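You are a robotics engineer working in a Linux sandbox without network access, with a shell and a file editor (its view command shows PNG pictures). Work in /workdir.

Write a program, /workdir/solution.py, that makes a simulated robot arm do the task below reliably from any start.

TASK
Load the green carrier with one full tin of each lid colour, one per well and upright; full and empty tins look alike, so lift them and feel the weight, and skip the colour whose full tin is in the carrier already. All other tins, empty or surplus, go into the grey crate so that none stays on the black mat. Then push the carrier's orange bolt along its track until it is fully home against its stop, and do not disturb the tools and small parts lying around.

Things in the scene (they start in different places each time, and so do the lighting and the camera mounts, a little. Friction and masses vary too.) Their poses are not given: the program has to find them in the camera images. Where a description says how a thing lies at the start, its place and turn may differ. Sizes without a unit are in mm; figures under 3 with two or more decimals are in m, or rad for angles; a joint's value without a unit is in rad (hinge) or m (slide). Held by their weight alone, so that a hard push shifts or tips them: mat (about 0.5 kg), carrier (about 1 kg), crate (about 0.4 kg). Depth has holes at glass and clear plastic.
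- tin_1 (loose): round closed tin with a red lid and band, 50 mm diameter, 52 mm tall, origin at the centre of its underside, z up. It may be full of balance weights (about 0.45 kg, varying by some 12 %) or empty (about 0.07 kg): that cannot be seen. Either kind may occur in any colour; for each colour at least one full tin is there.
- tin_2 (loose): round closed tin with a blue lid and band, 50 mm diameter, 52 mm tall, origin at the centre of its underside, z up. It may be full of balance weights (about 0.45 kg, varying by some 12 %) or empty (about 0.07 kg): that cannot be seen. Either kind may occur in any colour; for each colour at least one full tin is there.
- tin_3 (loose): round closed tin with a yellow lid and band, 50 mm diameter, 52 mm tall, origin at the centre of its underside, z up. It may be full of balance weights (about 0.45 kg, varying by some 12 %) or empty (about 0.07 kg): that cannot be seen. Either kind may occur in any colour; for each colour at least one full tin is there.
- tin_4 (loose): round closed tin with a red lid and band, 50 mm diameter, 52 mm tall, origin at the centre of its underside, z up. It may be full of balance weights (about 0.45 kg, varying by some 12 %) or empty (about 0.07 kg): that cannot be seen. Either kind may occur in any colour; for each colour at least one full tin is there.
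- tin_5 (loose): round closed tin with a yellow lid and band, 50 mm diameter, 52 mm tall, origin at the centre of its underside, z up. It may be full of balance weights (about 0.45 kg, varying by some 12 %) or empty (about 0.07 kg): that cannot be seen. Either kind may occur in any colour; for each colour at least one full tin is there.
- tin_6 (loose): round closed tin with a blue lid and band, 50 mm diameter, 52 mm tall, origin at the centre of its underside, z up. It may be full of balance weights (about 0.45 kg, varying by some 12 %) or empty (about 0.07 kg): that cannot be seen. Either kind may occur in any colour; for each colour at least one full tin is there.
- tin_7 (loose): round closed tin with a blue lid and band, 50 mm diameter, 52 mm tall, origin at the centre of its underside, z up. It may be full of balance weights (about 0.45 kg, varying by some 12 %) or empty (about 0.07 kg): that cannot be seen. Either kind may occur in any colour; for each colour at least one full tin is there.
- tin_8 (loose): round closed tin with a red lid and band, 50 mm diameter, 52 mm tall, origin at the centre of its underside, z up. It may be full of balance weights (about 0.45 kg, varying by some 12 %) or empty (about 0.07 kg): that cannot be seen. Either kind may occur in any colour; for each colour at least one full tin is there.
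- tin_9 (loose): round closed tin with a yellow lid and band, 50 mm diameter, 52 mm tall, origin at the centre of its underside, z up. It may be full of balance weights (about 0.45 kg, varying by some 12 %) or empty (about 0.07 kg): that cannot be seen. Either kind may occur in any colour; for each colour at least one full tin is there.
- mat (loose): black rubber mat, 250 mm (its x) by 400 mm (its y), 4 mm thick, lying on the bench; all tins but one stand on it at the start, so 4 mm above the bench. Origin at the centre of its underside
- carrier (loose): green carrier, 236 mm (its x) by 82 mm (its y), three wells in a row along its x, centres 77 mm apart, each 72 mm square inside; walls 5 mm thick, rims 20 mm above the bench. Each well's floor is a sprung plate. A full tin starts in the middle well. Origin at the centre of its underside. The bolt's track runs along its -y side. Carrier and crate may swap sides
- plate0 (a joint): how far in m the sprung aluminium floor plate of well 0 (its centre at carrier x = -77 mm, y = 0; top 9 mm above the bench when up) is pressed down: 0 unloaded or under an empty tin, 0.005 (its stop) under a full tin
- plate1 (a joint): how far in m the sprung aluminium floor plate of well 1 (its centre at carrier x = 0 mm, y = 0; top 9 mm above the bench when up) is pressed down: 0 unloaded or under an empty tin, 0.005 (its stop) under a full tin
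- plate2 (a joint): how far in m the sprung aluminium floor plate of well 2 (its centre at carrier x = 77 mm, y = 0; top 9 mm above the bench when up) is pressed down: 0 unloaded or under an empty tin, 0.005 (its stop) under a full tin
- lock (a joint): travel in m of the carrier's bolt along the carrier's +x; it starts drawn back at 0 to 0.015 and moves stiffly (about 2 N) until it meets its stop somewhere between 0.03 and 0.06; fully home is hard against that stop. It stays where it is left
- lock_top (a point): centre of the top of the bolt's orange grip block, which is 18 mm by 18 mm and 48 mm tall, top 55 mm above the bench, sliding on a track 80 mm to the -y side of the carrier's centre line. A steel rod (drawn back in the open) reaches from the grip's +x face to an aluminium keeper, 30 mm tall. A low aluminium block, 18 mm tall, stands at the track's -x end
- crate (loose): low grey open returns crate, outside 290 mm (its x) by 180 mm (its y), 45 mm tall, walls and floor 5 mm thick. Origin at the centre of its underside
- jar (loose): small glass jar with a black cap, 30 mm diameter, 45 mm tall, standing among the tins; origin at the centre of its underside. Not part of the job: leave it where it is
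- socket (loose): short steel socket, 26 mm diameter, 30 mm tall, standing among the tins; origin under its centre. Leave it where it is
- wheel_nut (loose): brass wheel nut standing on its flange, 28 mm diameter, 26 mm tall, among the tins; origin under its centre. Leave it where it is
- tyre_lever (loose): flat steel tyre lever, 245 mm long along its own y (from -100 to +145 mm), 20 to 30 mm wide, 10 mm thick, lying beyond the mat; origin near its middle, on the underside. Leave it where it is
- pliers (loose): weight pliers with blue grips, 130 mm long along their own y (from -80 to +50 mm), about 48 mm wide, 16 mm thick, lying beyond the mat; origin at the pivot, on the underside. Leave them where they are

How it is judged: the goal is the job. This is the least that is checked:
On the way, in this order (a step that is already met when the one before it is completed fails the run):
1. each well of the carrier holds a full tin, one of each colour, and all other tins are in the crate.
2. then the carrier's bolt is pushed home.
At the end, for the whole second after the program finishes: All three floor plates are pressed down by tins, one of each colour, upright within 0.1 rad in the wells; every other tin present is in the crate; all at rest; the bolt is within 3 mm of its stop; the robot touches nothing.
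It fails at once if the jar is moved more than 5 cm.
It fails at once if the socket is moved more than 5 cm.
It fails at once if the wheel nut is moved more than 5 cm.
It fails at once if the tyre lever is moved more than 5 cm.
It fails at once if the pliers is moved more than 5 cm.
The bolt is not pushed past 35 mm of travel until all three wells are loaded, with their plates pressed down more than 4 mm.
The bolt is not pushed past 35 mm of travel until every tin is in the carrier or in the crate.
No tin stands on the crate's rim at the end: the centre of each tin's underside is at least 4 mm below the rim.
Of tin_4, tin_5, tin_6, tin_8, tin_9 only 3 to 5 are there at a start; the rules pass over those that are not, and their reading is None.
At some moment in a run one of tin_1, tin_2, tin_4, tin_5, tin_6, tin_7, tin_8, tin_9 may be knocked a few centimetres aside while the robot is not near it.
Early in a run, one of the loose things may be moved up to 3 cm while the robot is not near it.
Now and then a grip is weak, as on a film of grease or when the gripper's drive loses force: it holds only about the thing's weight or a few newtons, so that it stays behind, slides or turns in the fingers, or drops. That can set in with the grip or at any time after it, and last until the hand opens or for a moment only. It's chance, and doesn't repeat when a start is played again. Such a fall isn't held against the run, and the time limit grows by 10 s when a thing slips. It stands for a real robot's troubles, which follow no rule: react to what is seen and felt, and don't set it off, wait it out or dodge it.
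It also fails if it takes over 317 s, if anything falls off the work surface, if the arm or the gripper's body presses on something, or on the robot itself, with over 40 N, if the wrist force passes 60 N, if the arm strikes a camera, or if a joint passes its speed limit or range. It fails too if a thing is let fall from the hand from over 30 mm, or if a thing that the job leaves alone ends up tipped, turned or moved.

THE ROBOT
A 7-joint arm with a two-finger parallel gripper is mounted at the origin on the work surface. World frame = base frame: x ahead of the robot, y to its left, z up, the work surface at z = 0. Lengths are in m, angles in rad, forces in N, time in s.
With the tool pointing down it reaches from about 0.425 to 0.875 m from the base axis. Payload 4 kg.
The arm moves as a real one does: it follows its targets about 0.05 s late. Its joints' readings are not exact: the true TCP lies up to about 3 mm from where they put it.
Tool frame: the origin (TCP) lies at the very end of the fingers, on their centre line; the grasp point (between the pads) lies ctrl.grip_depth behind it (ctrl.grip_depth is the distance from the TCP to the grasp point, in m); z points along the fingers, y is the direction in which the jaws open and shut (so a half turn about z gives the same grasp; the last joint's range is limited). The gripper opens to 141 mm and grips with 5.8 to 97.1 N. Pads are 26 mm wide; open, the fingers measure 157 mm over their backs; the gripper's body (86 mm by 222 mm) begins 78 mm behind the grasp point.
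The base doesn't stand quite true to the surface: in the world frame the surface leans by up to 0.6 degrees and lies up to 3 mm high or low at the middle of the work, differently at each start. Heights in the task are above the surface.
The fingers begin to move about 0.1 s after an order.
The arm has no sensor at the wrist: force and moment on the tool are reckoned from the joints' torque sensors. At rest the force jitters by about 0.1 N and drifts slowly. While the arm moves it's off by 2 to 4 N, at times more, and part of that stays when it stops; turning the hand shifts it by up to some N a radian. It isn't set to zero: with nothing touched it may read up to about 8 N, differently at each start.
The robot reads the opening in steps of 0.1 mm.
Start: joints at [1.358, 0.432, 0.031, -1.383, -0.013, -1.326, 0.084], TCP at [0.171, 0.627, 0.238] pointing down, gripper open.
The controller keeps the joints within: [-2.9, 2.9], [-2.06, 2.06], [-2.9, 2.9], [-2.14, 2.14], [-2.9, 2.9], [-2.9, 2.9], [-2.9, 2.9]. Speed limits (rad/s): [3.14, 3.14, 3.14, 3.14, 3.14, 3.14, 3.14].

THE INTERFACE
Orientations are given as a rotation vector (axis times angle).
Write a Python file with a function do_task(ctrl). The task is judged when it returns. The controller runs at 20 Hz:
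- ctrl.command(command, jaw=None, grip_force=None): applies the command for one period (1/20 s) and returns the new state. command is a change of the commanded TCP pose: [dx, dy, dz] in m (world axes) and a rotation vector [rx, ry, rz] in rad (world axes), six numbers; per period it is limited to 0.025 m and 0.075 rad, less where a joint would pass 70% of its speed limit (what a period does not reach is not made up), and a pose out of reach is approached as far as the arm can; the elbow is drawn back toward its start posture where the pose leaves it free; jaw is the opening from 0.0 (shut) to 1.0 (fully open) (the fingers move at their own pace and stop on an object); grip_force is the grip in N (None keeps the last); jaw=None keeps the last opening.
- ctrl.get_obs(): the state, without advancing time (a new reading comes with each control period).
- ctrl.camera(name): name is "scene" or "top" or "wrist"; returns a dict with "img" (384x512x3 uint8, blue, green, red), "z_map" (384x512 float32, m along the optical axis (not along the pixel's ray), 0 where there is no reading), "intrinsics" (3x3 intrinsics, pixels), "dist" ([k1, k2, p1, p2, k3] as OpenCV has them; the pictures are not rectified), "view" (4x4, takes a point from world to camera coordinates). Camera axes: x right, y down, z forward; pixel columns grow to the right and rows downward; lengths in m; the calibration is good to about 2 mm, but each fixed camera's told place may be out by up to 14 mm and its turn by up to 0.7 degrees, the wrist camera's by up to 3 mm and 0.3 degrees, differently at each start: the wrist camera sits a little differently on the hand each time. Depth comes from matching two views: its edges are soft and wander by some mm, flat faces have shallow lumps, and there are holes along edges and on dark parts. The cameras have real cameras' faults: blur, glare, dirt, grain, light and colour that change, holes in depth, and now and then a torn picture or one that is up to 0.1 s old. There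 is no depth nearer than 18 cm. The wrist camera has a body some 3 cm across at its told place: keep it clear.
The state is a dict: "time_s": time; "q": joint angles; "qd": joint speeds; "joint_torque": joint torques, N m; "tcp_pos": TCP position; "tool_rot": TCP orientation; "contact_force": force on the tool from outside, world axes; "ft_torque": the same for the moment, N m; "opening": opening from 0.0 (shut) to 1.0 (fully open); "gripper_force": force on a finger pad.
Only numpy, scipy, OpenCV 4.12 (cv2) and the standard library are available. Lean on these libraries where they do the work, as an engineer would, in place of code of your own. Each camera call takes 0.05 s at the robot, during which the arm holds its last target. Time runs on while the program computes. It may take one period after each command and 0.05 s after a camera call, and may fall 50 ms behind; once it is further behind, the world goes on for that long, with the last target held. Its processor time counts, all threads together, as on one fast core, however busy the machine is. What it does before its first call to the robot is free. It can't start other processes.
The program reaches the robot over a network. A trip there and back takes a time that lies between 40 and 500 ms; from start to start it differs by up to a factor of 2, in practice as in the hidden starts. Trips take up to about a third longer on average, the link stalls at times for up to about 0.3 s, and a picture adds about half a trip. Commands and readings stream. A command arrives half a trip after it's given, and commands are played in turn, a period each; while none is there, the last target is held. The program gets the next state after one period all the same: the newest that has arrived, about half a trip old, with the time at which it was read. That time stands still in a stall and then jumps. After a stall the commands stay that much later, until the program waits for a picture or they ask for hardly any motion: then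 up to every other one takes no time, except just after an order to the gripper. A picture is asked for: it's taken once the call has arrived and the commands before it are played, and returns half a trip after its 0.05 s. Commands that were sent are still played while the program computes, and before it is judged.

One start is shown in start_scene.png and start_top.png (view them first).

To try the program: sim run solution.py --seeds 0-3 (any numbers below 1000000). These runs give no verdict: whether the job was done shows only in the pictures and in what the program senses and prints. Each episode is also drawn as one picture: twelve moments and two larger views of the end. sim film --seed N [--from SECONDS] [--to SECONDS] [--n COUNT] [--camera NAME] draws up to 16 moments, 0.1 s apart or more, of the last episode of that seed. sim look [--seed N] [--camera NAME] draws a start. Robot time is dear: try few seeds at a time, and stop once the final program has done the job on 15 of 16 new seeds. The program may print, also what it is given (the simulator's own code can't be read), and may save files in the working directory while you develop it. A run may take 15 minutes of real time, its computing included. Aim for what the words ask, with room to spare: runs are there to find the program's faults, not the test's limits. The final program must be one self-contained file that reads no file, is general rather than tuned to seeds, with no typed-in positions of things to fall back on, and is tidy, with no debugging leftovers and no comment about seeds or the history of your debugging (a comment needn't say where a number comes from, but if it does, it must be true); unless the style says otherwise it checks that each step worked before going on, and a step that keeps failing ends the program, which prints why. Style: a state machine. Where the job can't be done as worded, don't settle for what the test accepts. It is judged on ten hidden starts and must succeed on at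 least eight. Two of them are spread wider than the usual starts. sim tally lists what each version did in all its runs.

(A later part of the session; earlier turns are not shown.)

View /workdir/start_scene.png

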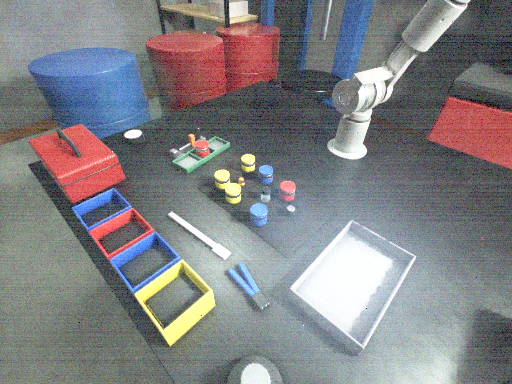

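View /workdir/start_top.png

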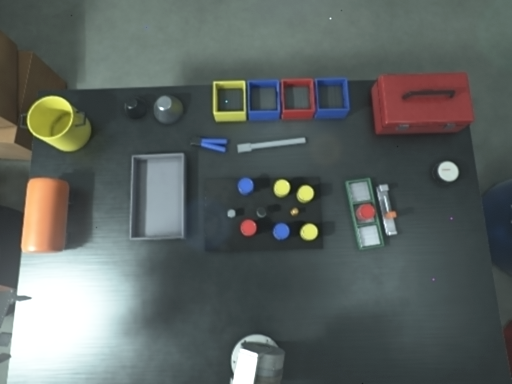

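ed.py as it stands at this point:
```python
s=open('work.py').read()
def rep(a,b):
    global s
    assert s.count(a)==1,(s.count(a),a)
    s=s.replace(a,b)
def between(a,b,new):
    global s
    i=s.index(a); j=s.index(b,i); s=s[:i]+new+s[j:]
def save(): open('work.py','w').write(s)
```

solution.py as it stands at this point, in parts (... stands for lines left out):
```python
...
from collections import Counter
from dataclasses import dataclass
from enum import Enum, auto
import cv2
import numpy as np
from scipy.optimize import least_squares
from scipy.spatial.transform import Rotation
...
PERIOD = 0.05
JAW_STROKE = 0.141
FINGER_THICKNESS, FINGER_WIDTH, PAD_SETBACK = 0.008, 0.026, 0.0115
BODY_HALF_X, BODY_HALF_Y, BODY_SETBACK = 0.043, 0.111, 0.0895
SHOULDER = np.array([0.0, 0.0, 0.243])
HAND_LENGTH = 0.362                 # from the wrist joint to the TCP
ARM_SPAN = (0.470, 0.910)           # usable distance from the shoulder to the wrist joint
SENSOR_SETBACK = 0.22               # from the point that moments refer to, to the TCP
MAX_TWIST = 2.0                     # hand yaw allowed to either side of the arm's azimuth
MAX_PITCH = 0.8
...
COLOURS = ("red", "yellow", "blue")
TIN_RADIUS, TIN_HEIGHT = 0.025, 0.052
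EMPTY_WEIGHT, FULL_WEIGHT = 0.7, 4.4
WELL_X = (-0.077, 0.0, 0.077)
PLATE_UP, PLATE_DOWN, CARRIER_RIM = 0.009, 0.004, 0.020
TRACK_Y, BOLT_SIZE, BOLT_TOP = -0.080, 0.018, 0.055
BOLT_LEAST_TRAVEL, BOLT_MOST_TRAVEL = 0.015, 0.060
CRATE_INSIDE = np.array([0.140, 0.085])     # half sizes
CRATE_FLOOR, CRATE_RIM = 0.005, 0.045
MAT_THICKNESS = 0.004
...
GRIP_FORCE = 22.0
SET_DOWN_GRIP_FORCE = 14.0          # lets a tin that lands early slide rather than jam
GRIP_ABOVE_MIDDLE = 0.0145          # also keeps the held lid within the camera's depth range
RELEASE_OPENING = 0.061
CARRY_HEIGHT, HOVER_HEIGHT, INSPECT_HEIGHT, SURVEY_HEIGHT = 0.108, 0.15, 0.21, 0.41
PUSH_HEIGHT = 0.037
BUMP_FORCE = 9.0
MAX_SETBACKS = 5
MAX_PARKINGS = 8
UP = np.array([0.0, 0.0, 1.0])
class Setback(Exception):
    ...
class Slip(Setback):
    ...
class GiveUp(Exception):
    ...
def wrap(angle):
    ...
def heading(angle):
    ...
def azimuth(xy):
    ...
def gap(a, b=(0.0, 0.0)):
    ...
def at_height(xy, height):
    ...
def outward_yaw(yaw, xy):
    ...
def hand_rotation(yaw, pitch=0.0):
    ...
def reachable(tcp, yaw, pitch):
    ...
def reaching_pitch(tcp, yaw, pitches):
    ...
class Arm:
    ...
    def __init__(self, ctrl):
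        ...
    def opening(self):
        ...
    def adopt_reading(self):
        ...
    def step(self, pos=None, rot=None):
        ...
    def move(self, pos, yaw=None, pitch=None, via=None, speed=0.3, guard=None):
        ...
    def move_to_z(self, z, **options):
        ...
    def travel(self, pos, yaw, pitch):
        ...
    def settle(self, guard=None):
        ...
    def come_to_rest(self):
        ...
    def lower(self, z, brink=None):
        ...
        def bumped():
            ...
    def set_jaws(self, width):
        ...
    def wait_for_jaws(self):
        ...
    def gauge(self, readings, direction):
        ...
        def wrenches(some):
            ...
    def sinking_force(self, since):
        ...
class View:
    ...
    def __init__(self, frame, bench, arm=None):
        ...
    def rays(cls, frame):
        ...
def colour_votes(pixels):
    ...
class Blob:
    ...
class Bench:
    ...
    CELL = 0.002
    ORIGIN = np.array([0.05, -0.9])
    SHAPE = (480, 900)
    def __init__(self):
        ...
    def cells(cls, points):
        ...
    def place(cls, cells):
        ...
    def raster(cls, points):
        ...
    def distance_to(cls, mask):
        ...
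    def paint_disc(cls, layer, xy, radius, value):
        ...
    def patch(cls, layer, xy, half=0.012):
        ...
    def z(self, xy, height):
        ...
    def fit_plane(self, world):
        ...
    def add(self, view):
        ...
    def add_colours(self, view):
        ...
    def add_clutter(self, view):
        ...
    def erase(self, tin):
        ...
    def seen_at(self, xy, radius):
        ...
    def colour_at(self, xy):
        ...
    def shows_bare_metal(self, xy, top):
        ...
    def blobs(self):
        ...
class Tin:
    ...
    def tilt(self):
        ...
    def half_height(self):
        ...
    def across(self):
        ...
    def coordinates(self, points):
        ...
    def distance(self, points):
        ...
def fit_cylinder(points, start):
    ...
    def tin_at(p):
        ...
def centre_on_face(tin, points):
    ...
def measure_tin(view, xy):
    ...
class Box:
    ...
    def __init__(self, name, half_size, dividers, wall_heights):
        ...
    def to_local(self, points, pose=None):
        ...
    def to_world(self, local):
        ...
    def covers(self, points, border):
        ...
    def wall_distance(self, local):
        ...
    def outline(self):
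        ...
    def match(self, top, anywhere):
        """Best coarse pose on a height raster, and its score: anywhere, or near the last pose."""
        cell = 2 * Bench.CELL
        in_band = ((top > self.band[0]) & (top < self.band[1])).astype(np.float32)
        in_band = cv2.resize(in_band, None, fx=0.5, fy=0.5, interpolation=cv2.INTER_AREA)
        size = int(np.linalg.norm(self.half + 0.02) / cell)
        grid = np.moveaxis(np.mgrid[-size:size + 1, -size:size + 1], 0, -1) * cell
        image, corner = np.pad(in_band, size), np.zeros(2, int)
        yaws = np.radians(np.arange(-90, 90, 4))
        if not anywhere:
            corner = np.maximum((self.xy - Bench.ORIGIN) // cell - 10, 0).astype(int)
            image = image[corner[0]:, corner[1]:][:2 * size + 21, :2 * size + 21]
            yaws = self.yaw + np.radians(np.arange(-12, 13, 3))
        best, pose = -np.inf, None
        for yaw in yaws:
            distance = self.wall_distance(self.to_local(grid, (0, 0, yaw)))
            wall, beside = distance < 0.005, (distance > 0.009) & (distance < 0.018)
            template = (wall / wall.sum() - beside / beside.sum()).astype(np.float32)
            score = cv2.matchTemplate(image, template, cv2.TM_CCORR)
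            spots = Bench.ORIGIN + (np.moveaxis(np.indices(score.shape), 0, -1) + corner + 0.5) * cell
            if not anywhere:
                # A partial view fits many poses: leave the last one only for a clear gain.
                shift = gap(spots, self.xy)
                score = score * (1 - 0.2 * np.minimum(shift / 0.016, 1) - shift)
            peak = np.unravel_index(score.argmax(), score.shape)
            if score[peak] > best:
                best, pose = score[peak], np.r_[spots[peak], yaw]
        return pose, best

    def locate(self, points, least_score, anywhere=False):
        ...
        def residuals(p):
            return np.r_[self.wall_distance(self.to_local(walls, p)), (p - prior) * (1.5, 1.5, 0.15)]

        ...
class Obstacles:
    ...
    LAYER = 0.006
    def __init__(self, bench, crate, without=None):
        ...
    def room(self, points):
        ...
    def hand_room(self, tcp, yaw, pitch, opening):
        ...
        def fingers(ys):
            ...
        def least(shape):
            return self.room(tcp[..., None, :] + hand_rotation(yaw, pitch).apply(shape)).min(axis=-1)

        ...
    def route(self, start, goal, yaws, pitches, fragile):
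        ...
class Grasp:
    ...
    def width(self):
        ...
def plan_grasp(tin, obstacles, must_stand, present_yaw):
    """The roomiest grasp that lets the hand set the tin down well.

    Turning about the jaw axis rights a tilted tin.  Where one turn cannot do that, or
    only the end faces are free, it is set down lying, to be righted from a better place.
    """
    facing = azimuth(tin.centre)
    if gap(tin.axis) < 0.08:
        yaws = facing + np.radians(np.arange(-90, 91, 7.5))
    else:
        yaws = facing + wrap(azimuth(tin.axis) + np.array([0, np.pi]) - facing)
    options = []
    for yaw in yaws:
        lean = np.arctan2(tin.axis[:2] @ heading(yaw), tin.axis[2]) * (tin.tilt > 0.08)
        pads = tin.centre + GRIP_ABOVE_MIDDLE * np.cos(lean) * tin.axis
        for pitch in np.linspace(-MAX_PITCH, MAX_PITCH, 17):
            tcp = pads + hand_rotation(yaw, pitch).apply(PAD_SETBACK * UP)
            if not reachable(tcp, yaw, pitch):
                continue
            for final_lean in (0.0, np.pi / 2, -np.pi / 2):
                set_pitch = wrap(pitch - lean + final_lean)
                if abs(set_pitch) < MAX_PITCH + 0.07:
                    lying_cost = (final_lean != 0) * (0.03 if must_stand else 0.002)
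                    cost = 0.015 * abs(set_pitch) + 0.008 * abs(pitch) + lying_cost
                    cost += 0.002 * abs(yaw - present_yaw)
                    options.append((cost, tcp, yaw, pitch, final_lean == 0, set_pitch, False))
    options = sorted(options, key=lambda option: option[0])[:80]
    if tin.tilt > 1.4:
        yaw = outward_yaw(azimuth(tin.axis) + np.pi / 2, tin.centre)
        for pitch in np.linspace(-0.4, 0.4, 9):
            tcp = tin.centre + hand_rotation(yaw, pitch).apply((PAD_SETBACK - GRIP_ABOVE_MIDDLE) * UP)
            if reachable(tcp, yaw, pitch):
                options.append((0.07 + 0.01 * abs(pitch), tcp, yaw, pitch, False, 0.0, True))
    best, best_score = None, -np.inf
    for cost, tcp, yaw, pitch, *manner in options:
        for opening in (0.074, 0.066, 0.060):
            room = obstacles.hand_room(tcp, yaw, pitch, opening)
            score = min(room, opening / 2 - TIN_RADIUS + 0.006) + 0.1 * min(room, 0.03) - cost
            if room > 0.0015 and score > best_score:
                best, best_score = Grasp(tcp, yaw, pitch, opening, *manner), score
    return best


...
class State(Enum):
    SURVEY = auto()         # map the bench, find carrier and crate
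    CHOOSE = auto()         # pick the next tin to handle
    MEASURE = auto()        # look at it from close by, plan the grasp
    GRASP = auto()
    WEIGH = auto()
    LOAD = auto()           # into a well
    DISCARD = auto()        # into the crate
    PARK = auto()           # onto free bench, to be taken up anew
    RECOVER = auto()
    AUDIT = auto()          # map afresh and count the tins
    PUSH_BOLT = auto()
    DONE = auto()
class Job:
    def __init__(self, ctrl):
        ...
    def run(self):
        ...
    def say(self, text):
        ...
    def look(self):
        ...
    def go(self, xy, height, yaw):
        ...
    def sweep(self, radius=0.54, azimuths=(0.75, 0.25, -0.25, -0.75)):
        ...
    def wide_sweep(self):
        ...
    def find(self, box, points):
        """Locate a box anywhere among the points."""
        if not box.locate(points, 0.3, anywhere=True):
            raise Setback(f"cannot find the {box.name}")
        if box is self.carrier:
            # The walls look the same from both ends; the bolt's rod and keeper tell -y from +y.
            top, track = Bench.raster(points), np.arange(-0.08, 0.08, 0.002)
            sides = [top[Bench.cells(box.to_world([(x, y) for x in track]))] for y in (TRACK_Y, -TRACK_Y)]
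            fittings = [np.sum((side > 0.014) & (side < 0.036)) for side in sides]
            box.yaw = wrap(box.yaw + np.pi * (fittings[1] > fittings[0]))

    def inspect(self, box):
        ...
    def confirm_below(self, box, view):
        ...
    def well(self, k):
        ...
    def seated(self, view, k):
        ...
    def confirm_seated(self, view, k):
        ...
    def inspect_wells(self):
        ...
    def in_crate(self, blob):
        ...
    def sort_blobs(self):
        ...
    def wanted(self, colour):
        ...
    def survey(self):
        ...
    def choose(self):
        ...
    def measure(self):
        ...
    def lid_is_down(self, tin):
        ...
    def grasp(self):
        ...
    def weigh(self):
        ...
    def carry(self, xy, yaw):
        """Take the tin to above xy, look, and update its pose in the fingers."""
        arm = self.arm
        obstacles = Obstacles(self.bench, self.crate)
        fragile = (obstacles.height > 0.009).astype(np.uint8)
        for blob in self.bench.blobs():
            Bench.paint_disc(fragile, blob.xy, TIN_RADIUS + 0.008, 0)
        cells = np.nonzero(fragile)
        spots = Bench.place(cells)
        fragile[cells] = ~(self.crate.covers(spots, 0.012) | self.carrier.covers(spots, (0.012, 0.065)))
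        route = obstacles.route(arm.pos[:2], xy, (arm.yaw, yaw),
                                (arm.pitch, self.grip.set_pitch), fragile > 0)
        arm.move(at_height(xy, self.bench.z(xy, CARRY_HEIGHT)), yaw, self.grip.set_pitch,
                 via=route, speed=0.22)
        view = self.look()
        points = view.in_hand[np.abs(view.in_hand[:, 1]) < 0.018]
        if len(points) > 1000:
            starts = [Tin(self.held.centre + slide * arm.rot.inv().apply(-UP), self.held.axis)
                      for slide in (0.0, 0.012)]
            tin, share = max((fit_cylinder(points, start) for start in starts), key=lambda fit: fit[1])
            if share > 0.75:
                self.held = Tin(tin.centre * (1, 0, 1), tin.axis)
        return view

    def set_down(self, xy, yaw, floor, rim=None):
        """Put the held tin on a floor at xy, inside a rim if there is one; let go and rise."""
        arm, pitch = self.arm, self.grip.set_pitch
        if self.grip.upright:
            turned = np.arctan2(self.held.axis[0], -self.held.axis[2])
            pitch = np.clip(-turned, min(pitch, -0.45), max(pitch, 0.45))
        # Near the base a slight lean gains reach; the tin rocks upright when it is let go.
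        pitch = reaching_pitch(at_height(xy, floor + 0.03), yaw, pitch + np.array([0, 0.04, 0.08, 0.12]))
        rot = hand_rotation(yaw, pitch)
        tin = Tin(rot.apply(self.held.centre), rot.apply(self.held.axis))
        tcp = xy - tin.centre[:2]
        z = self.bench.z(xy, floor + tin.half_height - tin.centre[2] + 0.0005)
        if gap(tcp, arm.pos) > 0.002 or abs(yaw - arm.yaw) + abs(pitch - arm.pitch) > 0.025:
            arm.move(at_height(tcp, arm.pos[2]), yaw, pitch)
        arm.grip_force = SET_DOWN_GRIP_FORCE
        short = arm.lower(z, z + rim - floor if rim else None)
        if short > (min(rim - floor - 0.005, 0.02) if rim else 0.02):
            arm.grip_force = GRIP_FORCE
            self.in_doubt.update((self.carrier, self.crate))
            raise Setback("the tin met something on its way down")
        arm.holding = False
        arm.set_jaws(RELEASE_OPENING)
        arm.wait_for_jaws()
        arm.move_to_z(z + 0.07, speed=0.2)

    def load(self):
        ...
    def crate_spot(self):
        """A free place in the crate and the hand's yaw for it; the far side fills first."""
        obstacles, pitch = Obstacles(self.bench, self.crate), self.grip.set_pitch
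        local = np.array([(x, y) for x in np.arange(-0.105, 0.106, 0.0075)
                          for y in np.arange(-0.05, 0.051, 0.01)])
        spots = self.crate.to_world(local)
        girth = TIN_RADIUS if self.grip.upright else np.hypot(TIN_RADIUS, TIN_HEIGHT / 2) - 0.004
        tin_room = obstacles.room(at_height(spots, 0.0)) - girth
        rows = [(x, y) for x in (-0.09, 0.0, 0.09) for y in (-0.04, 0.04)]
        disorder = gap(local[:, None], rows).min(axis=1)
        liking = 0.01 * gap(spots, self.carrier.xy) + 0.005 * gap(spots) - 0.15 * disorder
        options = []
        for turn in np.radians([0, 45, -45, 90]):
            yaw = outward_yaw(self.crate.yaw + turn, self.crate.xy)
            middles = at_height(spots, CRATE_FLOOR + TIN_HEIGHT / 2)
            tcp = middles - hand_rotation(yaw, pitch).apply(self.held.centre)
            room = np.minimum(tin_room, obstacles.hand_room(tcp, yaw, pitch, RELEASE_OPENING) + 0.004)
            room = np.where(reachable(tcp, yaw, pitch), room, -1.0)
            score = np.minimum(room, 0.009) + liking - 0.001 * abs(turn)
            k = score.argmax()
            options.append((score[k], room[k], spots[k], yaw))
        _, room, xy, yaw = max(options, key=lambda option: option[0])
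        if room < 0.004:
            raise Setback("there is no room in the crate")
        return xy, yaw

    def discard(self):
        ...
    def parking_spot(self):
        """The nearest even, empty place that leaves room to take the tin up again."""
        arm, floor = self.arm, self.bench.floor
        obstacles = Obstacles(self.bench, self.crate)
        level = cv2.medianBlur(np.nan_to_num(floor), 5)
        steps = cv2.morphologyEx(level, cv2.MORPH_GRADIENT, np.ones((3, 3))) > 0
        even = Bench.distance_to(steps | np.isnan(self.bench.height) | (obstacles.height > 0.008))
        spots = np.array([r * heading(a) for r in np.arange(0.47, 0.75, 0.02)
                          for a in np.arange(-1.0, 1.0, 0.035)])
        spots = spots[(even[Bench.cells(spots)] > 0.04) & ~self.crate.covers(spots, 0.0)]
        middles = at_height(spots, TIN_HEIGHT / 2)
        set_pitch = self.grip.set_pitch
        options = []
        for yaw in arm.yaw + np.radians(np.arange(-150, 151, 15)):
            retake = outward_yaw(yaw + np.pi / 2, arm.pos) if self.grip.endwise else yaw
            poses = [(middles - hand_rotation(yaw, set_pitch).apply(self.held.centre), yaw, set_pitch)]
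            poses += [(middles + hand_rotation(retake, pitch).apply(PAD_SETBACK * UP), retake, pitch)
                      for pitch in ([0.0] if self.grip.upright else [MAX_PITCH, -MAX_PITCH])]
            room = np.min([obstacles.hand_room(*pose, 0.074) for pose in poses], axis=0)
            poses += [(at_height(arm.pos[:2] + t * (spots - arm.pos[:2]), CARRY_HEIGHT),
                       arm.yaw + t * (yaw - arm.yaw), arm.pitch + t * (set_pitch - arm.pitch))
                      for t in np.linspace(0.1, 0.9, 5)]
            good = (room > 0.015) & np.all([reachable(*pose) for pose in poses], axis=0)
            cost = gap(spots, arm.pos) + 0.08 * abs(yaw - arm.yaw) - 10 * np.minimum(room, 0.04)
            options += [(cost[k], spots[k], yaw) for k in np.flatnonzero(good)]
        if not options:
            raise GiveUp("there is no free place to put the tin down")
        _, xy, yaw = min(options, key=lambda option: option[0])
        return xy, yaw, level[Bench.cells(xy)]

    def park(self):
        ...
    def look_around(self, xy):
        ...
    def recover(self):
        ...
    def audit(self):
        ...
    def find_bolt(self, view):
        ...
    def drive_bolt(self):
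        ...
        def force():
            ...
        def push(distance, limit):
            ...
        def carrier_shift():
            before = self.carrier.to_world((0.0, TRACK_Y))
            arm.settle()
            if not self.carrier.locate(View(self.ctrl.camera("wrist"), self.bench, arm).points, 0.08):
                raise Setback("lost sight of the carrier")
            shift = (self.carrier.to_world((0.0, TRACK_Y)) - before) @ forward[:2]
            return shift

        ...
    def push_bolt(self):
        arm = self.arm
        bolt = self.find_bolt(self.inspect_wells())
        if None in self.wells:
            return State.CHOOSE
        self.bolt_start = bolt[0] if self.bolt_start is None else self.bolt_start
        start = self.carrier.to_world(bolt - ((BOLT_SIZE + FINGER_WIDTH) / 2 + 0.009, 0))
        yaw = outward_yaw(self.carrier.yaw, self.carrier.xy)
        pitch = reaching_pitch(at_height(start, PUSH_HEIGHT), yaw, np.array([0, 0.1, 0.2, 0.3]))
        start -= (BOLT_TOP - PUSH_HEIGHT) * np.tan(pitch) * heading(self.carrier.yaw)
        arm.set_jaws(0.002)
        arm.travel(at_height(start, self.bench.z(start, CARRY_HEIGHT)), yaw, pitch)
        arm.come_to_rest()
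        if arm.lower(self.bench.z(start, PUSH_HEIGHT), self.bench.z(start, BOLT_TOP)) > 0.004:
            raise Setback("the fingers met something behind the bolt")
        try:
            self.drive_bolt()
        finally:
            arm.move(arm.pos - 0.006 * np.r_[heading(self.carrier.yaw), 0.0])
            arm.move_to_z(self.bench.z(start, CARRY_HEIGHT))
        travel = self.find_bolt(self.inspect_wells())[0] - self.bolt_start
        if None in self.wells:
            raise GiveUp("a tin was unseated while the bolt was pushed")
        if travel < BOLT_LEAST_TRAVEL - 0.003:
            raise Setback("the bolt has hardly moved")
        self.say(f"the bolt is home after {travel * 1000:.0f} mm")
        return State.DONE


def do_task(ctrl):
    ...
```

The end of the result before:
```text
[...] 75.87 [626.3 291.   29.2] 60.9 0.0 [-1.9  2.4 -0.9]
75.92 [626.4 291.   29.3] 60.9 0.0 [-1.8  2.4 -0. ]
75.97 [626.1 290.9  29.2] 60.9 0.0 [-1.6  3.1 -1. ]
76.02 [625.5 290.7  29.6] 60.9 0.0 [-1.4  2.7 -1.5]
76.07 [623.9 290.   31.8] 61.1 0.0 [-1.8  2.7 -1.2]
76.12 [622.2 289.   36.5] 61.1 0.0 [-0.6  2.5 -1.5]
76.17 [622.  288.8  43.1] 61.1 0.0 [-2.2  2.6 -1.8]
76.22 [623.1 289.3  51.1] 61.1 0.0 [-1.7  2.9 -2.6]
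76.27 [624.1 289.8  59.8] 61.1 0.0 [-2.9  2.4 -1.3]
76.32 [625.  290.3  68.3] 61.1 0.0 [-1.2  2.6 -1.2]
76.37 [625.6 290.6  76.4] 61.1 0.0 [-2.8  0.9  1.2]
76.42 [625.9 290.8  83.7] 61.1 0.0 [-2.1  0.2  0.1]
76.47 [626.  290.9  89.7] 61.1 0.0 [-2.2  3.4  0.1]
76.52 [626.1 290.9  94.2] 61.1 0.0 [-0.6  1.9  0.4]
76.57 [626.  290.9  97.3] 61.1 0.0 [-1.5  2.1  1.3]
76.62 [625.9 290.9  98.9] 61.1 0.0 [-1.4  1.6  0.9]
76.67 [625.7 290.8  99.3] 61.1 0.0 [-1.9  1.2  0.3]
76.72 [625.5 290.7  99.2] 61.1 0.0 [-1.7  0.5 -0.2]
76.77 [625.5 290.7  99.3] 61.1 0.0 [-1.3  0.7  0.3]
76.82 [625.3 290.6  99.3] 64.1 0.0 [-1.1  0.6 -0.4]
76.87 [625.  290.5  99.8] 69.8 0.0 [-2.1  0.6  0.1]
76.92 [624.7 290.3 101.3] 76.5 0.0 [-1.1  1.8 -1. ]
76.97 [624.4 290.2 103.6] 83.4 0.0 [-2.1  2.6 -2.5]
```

```bash
cd /workdir && python3 - <<'EOF'
import pickle,numpy as np
from work import *
d=pickle.load(open('data/s29.pkl','rb'))
b=Bench(); b.height=d['height']
for x in b.blobs(): print(np.round(x.xy*1000),round(x.top*1000,1),x.level, np.round(np.nanpercentile(b.patch(b.height,x.xy),[10,50,90])*1000,1))
EOF
```

```text
[583. 143.] 55.2 True [54.5 54.8 55.2]
[ 653. -487.] 55.9 True [55.1 55.5 55.9]
[453. 109.] 55.1 True [54.4 54.8 55.1]
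[483. 445.] 55.1 True [54.1 54.6 55.1]
[ 559. -485.] 56.2 True [55.3 55.8 56.2]
[ 473. -481.] 55.8 True [54.8 55.4 55.8]
[405. 447.] 54.9 True [54.1 54.5 54.9]
[ 565. -403.] 56.0 True [55.1 55.5 56. ]
```

```bash
cd /workdir && python3 - <<'EOF'
import pickle,numpy as np
from work import *
d=pickle.load(open('data/s29.pkl','rb'))
b=Bench(); b.height=d['height']
np.set_printoptions(linewidth=250)
p=b.patch(b.height,np.array([.625,.291]),.04)[::2,::2]
print(np.nan_to_num(p*1000,nan=-9).round().astype(int))
print([(n,round(o['time_s'],1),o['tcp_pos'].round(2).tolist()) for n,i,o,f in d['frames'] if o][-8:])
EOF
```

```text
[[ 1  0  0  0  0  0  0  0  0  0  0 -1  1  0  0  0  0  1  0  0  1]
 [ 1  0  0  0  0  0  0  0  0  0  0  1  0  1  0  0  0  0  0  0  0]
 [ 0  1  0  0  0  1  0  0  0  0  1  0  0  0  0  0  0  0  0  1  0]
 [ 0  0  0  0  0  0  1  1  0  0  5  1  0  0  0  0  0  0  1  1  0]
 [ 1  1  1  1  0  1  1  1  3 46 49 49 50 48  0  0  0  0  1  0  0]
 [ 1  0  0  0  0  0  1  7  3 47 49 49 50 49 48 48 43  1  0  1  0]
 [ 0  0  0  1  1  0 13  0  0 47 49 49 49 49 48 46 43 39  0  0  0]
 [ 0  0  0  0  0 15  0  0 47 49 49 49 50 49 48 45 43 36  0 -1  0]
 [ 0  0  0  0  0 15  0  0 47 49 49 49 48 49 47 44 40 34 -1  0  0]
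 [ 0  0  0  0  0  0  1  0 48 50 50 49 48 45 43 39 39 31  0  0  0]
 [ 0  0  0  0  0  0  0 49 49 50 50 49 47 45 43  1  1  0  1  1  0]
 [ 0  0  1  1  0 44 46 49 49 49 49 48 47 44 41  0  1  1  0  0  0]
 [ 0  0  0  0 40 46 47 49 50 50 50 49 46 43 40  0  0  0  1  0  1]
 [ 1  1  0  0 42 46 48 49 50 50 49 47 46 43  0  0  0  0 -1  0  0]
 [ 0  0  0  0  0  0 48 50 50 50 49 47 45 41  0  0  1 -1 -1 -1  0]
 [ 0  0  0  0  0  0  1  1 50 49 48 45 44 42  0  0  1  0  0  0  0]
 [ 0  0  0  0  1  1  0  1  0  0 46 46 43  0  0  0  0  0 -1 -1 -1]
 [ 0  0  0  0  0  0  0  0  1  0  0 43 41  0  0  1  0  1  0  0  0]
 [ 0  0  0  0  0 -1  0  0  0  0  0  0  1  0  0  0 -1  0  1  0  0]
 [ 0  0  1  0  0  1  0  0  0 -1 -1  0  0  0  0 -1 -1  0  0  0  0]
 [ 0  0  0  0  1  1  1  0  0 -1  0  0  0  0  0 -1 -1  0  0  0  0]]
[('wrist', 127.2, [0.56, -0.48, 0.12]), ('wrist', 132.3, [0.52, -0.44, 0.27]), ('wrist', 135.6, [0.6, -0.01, 0.15]), ('wrist', 143.9, [0.47, -0.48, 0.12]), ('wrist', 149.4, [0.52, -0.44, 0.27]), ('wrist', 153.1, [0.45, 0.03, 0.15]), ('wrist', 163.2, [0.65, -0.41, 0.11]), ('wrist', 169.2, [0.52, -0.44, 0.27])]
```

```bash
cd /workdir && cat > e.py <<'EOF'
from ed import *
rep('''        travel = self.find_bolt(self.inspect_wells())[0] - self.bolt_start
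''','''        bolt_end = self.find_bolt(self.inspect_wells())[0]
''')
rep("if travel < BOLT_LEAST_TRAVEL - 0.003:","if bolt_end - self.bolt_start < BOLT_LEAST_TRAVEL - 0.003:")
rep('''self.say(f"the bolt is home after {travel * 1000:.0f} mm")''','''self.say(f"the bolt is home: carrier x from {self.bolt_start:.4f} to {bolt_end:.4f} m")''')
save()
EOF
python3 e.py; grep -v '# DEV$' work.py > solution.py; python3 -m pyflakes solution.py 2>&1 | head; awk 'length>100{print FILENAME": "FNR": "length}' solution.py
python3 - <<'EOF'
import re,ast
s=open('/workdir/solution.py').read()
names=set(re.findall(r'[A-Za-z_][A-Za-z_0-9]*',s))
t=ast.parse(s)
defs=set()
for n in ast.walk(t):
    if isinstance(n,(ast.FunctionDef,ast.ClassDef)): defs.add(n.name)
    if isinstance(n,ast.Name) and isinstance(n.ctx,ast.Store): defs.add(n.id)
    if isinstance(n,ast.Attribute) and isinstance(n.ctx,ast.Store): defs.add(n.attr)
print([d for d in defs if len(re.findall(r'\b'+d+r'\b',s))<2])
EOF
grep -n -i -E 'seed|debug|DEV' solution.py; sim run --help 2>&1 | head -20
```

```text
solution.py: 604: 102
solution.py: 627: 101
solution.py: 671: 101
solution.py: 749: 102
solution.py: 858: 106
solution.py: 1094: 104
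solution.py: 1104: 103
solution.py: 1116: 105
solution.py: 1168: 102
solution.py: 1205: 103
solution.py: 1206: 101
solution.py: 1304: 102
['measure', 'choose', 'park', 'do_task', 'push_bolt', 'survey', 'load', 'audit', 'recover']
usage: sim run [-h] [--seeds SEEDS] [--film] program

positional arguments:
  program

options:
  -h, --help     show this help message and exit
  --seeds SEEDS
  --film
```

```bash
cd /workdir && cat > e.py <<'EOF'
from ed import *
rep('''            spots = Bench.ORIGIN + (np.moveaxis(np.indices(score.shape), 0, -1) + corner + 0.5) * cell
''','''            index = np.moveaxis(np.indices(score.shape), 0, -1) + corner
            spots = Bench.ORIGIN + (index + 0.5) * cell
''')
rep('''            return np.r_[self.wall_distance(self.to_local(walls, p)), (p - prior) * (1.5, 1.5, 0.15)]
''','''            pull = (p - prior) * (1.5, 1.5, 0.15)
            return np.r_[self.wall_distance(self.to_local(walls, p)), pull]
''')
rep('''            return self.room(tcp[..., None, :] + hand_rotation(yaw, pitch).apply(shape)).min(axis=-1)
''','''            points = tcp[..., None, :] + hand_rotation(yaw, pitch).apply(shape)
            return self.room(points).min(axis=-1)
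''')
rep('''            tcp = tin.centre + hand_rotation(yaw, pitch).apply((PAD_SETBACK - GRIP_ABOVE_MIDDLE) * UP)
''','''            reach = (PAD_SETBACK - GRIP_ABOVE_MIDDLE) * UP
            tcp = tin.centre + hand_rotation(yaw, pitch).apply(reach)
''')
rep('''            sides = [top[Bench.cells(box.to_world([(x, y) for x in track]))] for y in (TRACK_Y, -TRACK_Y)]
''','''            sides = [top[Bench.cells(box.to_world([(x, y) for x in track]))]
                     for y in (TRACK_Y, -TRACK_Y)]
''')
rep('''        fragile[cells] = ~(self.crate.covers(spots, 0.012) | self.carrier.covers(spots, (0.012, 0.065)))
''','''        fragile[cells] = ~(self.crate.covers(spots, 0.012)
                           | self.carrier.covers(spots, (0.012, 0.065)))
''')
rep('''            tin, share = max((fit_cylinder(points, start) for start in starts), key=lambda fit: fit[1])
''','''            fits = [fit_cylinder(points, start) for start in starts]
            tin, share = max(fits, key=lambda fit: fit[1])
''')
rep('''        pitch = reaching_pitch(at_height(xy, floor + 0.03), yaw, pitch + np.array([0, 0.04, 0.08, 0.12]))
''','''        pitch = reaching_pitch(at_height(xy, floor + 0.03), yaw, pitch + 0.04 * np.arange(4))
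''')
rep('''            room = np.minimum(tin_room, obstacles.hand_room(tcp, yaw, pitch, RELEASE_OPENING) + 0.004)
            room = np.where(reachable(tcp, yaw, pitch), room, -1.0)
''','''            hand_room = obstacles.hand_room(tcp, yaw, pitch, RELEASE_OPENING) + 0.004
            room = np.where(reachable(tcp, yaw, pitch), np.minimum(tin_room, hand_room), -1.0)
''')
rep('''            poses = [(middles - hand_rotation(yaw, set_pitch).apply(self.held.centre), yaw, set_pitch)]
            poses += [(middles + hand_rotation(retake, pitch).apply(PAD_SETBACK * UP), retake, pitch)
                      for pitch in ([0.0] if self.grip.upright else [MAX_PITCH, -MAX_PITCH])]
''','''            release = middles - hand_rotation(yaw, set_pitch).apply(self.held.centre)
            poses = [(release, yaw, set_pitch)]
            for pitch in [0.0] if self.grip.upright else [MAX_PITCH, -MAX_PITCH]:
                tcp = middles + hand_rotation(retake, pitch).apply(PAD_SETBACK * UP)
                poses.append((tcp, retake, pitch))
''')
rep('''            if not self.carrier.locate(View(self.ctrl.camera("wrist"), self.bench, arm).points, 0.08):
''','''            view = View(self.ctrl.camera("wrist"), self.bench, arm)
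            if not self.carrier.locate(view.points, 0.08):
''')
save()
EOF
python3 e.py; grep -v '# DEV$' work.py > solution.py; awk 'length>100{print FILENAME": "FNR": "length}' solution.py; python3 -c "import solution"; md5sum solution.py
cat > val.sh <<'EOF'
#!/bin/bash
cd /workdir
for s in $1; do ( sim run solution.py --seeds $s > data/val$s.txt 2>&1 ) & done; wait
for s in $1; do cat data/val$s.txt; done
EOF
chmod +x val.sh; ./val.sh "100 101 102 103"
```

```text
d749a02ebd3db71debe12daf27660432  solution.py
seed 100: ran (146.07 s, 1.41 s of it while the program computed)
  peaks (forces smoothed over 0.04 s; joint_speed as a share of its limit): {'wrist_N': 15.8, 'joint_speed': 0.33}
  printed:
      15.3 s  blue is loaded already; to sort: red, blue, red, red, yellow, yellow
      24.8 s  yellow tin weighs 4.7 N: full
      32.6 s  yellow is loaded in well 0
      42.6 s  red tin weighs 0.2 N: empty
      49.7 s  red tin is in the crate
      59.3 s  red tin weighs 4.9 N: full
      67.6 s  red is loaded in well 2
      83.9 s  red tin is in the crate
     101.2 s  blue tin is in the crate
     119.0 s  yellow tin is in the crate
     127.0 s  wells: ['yellow', 'blue', 'red']; 4 tins in the crate, 0 loose
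     144.6 s  the bolt is home: carrier x from -0.0307 to 0.0106 m
     144.6 s  done
seed 100 drawn, picture: /workdir/pics/film_29_100.png
1 run
seed 101: ran (169.51 s, 1.45 s of it while the program computed)
  peaks (forces smoothed over 0.04 s; joint_speed as a share of its limit): {'wrist_N': 6.25, 'joint_speed': 0.3}
  printed:
      12.2 s  yellow is loaded already; to sort: red, blue, red, blue, yellow, red, blue
      22.2 s  red tin weighs 5.1 N: full
      30.9 s  red is loaded in well 0
      47.8 s  red tin is in the crate
      57.6 s  blue tin weighs 4.5 N: full
      66.1 s  blue is loaded in well 2
      82.6 s  blue tin is in the crate
     101.2 s  yellow tin is in the crate
     120.9 s  red tin is in the crate
     142.1 s  blue tin is in the crate
     151.1 s  wells: ['red', 'yellow', 'blue']; 5 tins in the crate, 0 loose
     168.1 s  the bolt is home: carrier x from -0.0220 to 0.0107 m
     168.1 s  done
seed 101 drawn, picture: /workdir/pics/film_28_101.png
1 run
seed 102: ran (177.84 s, 1.67 s of it while the program computed)
  peaks (forces smoothed over 0.04 s; joint_speed as a share of its limit): {'wrist_N': 6.82, 'joint_speed': 0.43}
  printed:
      13.9 s  blue is loaded already; to sort: yellow, yellow, red, red, red, blue, blue, yellow
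      24.2 s  red tin weighs 4.9 N: full
      32.5 s  red is loaded in well 0
      50.4 s  red tin is in the crate
      65.5 s  blue tin is in the crate
      81.3 s  blue tin is in the crate
      92.2 s  yellow tin weighs 5.3 N: full
     100.3 s  yellow is loaded in well 2
     116.0 s  yellow tin is in the crate
     133.3 s  red tin is in the crate
     151.9 s  yellow tin is in the crate
     159.5 s  wells: ['red', 'blue', 'yellow']; 6 tins in the crate, 0 loose
     176.4 s  the bolt is home: carrier x from -0.0294 to 0.0110 m
     176.4 s  done
seed 102 drawn, picture: /workdir/pics/film_30_102.png
1 run
seed 103: ran (169.46 s, 1.43 s of it while the program computed)
  peaks (forces smoothed over 0.04 s; joint_speed as a share of its limit): {'wrist_N': 7.22, 'joint_speed': 0.32}
  printed:
      12.1 s  red is loaded already; to sort: blue, blue, yellow, red, yellow, yellow, blue
      21.9 s  yellow tin weighs 1.1 N: empty
      33.3 s  yellow tin is in the crate
      42.7 s  yellow tin weighs 5.1 N: full
      51.5 s  yellow is loaded in well 0
      69.5 s  yellow tin is in the crate
      85.4 s  red tin is in the crate
      95.5 s  blue tin weighs 0.6 N: empty
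     105.9 s  blue tin is in the crate
     117.3 s  blue tin weighs 4.0 N: full
     125.3 s  blue is loaded in well 2
     141.9 s  blue tin is in the crate
     150.8 s  wells: ['yellow', 'red', 'blue']; 5 tins in the crate, 0 loose
     168.0 s  the bolt is home: carrier x from -0.0268 to 0.0114 m
     168.0 s  done
seed 103 drawn, picture: /workdir/pics/film_31_103.png
1 run
```

View /workdir/pics/film_29_100.png

View /workdir/pics/film_28_101.png

View /workdir/pics/film_30_102.png

View /workdir/pics/film_31_103.png

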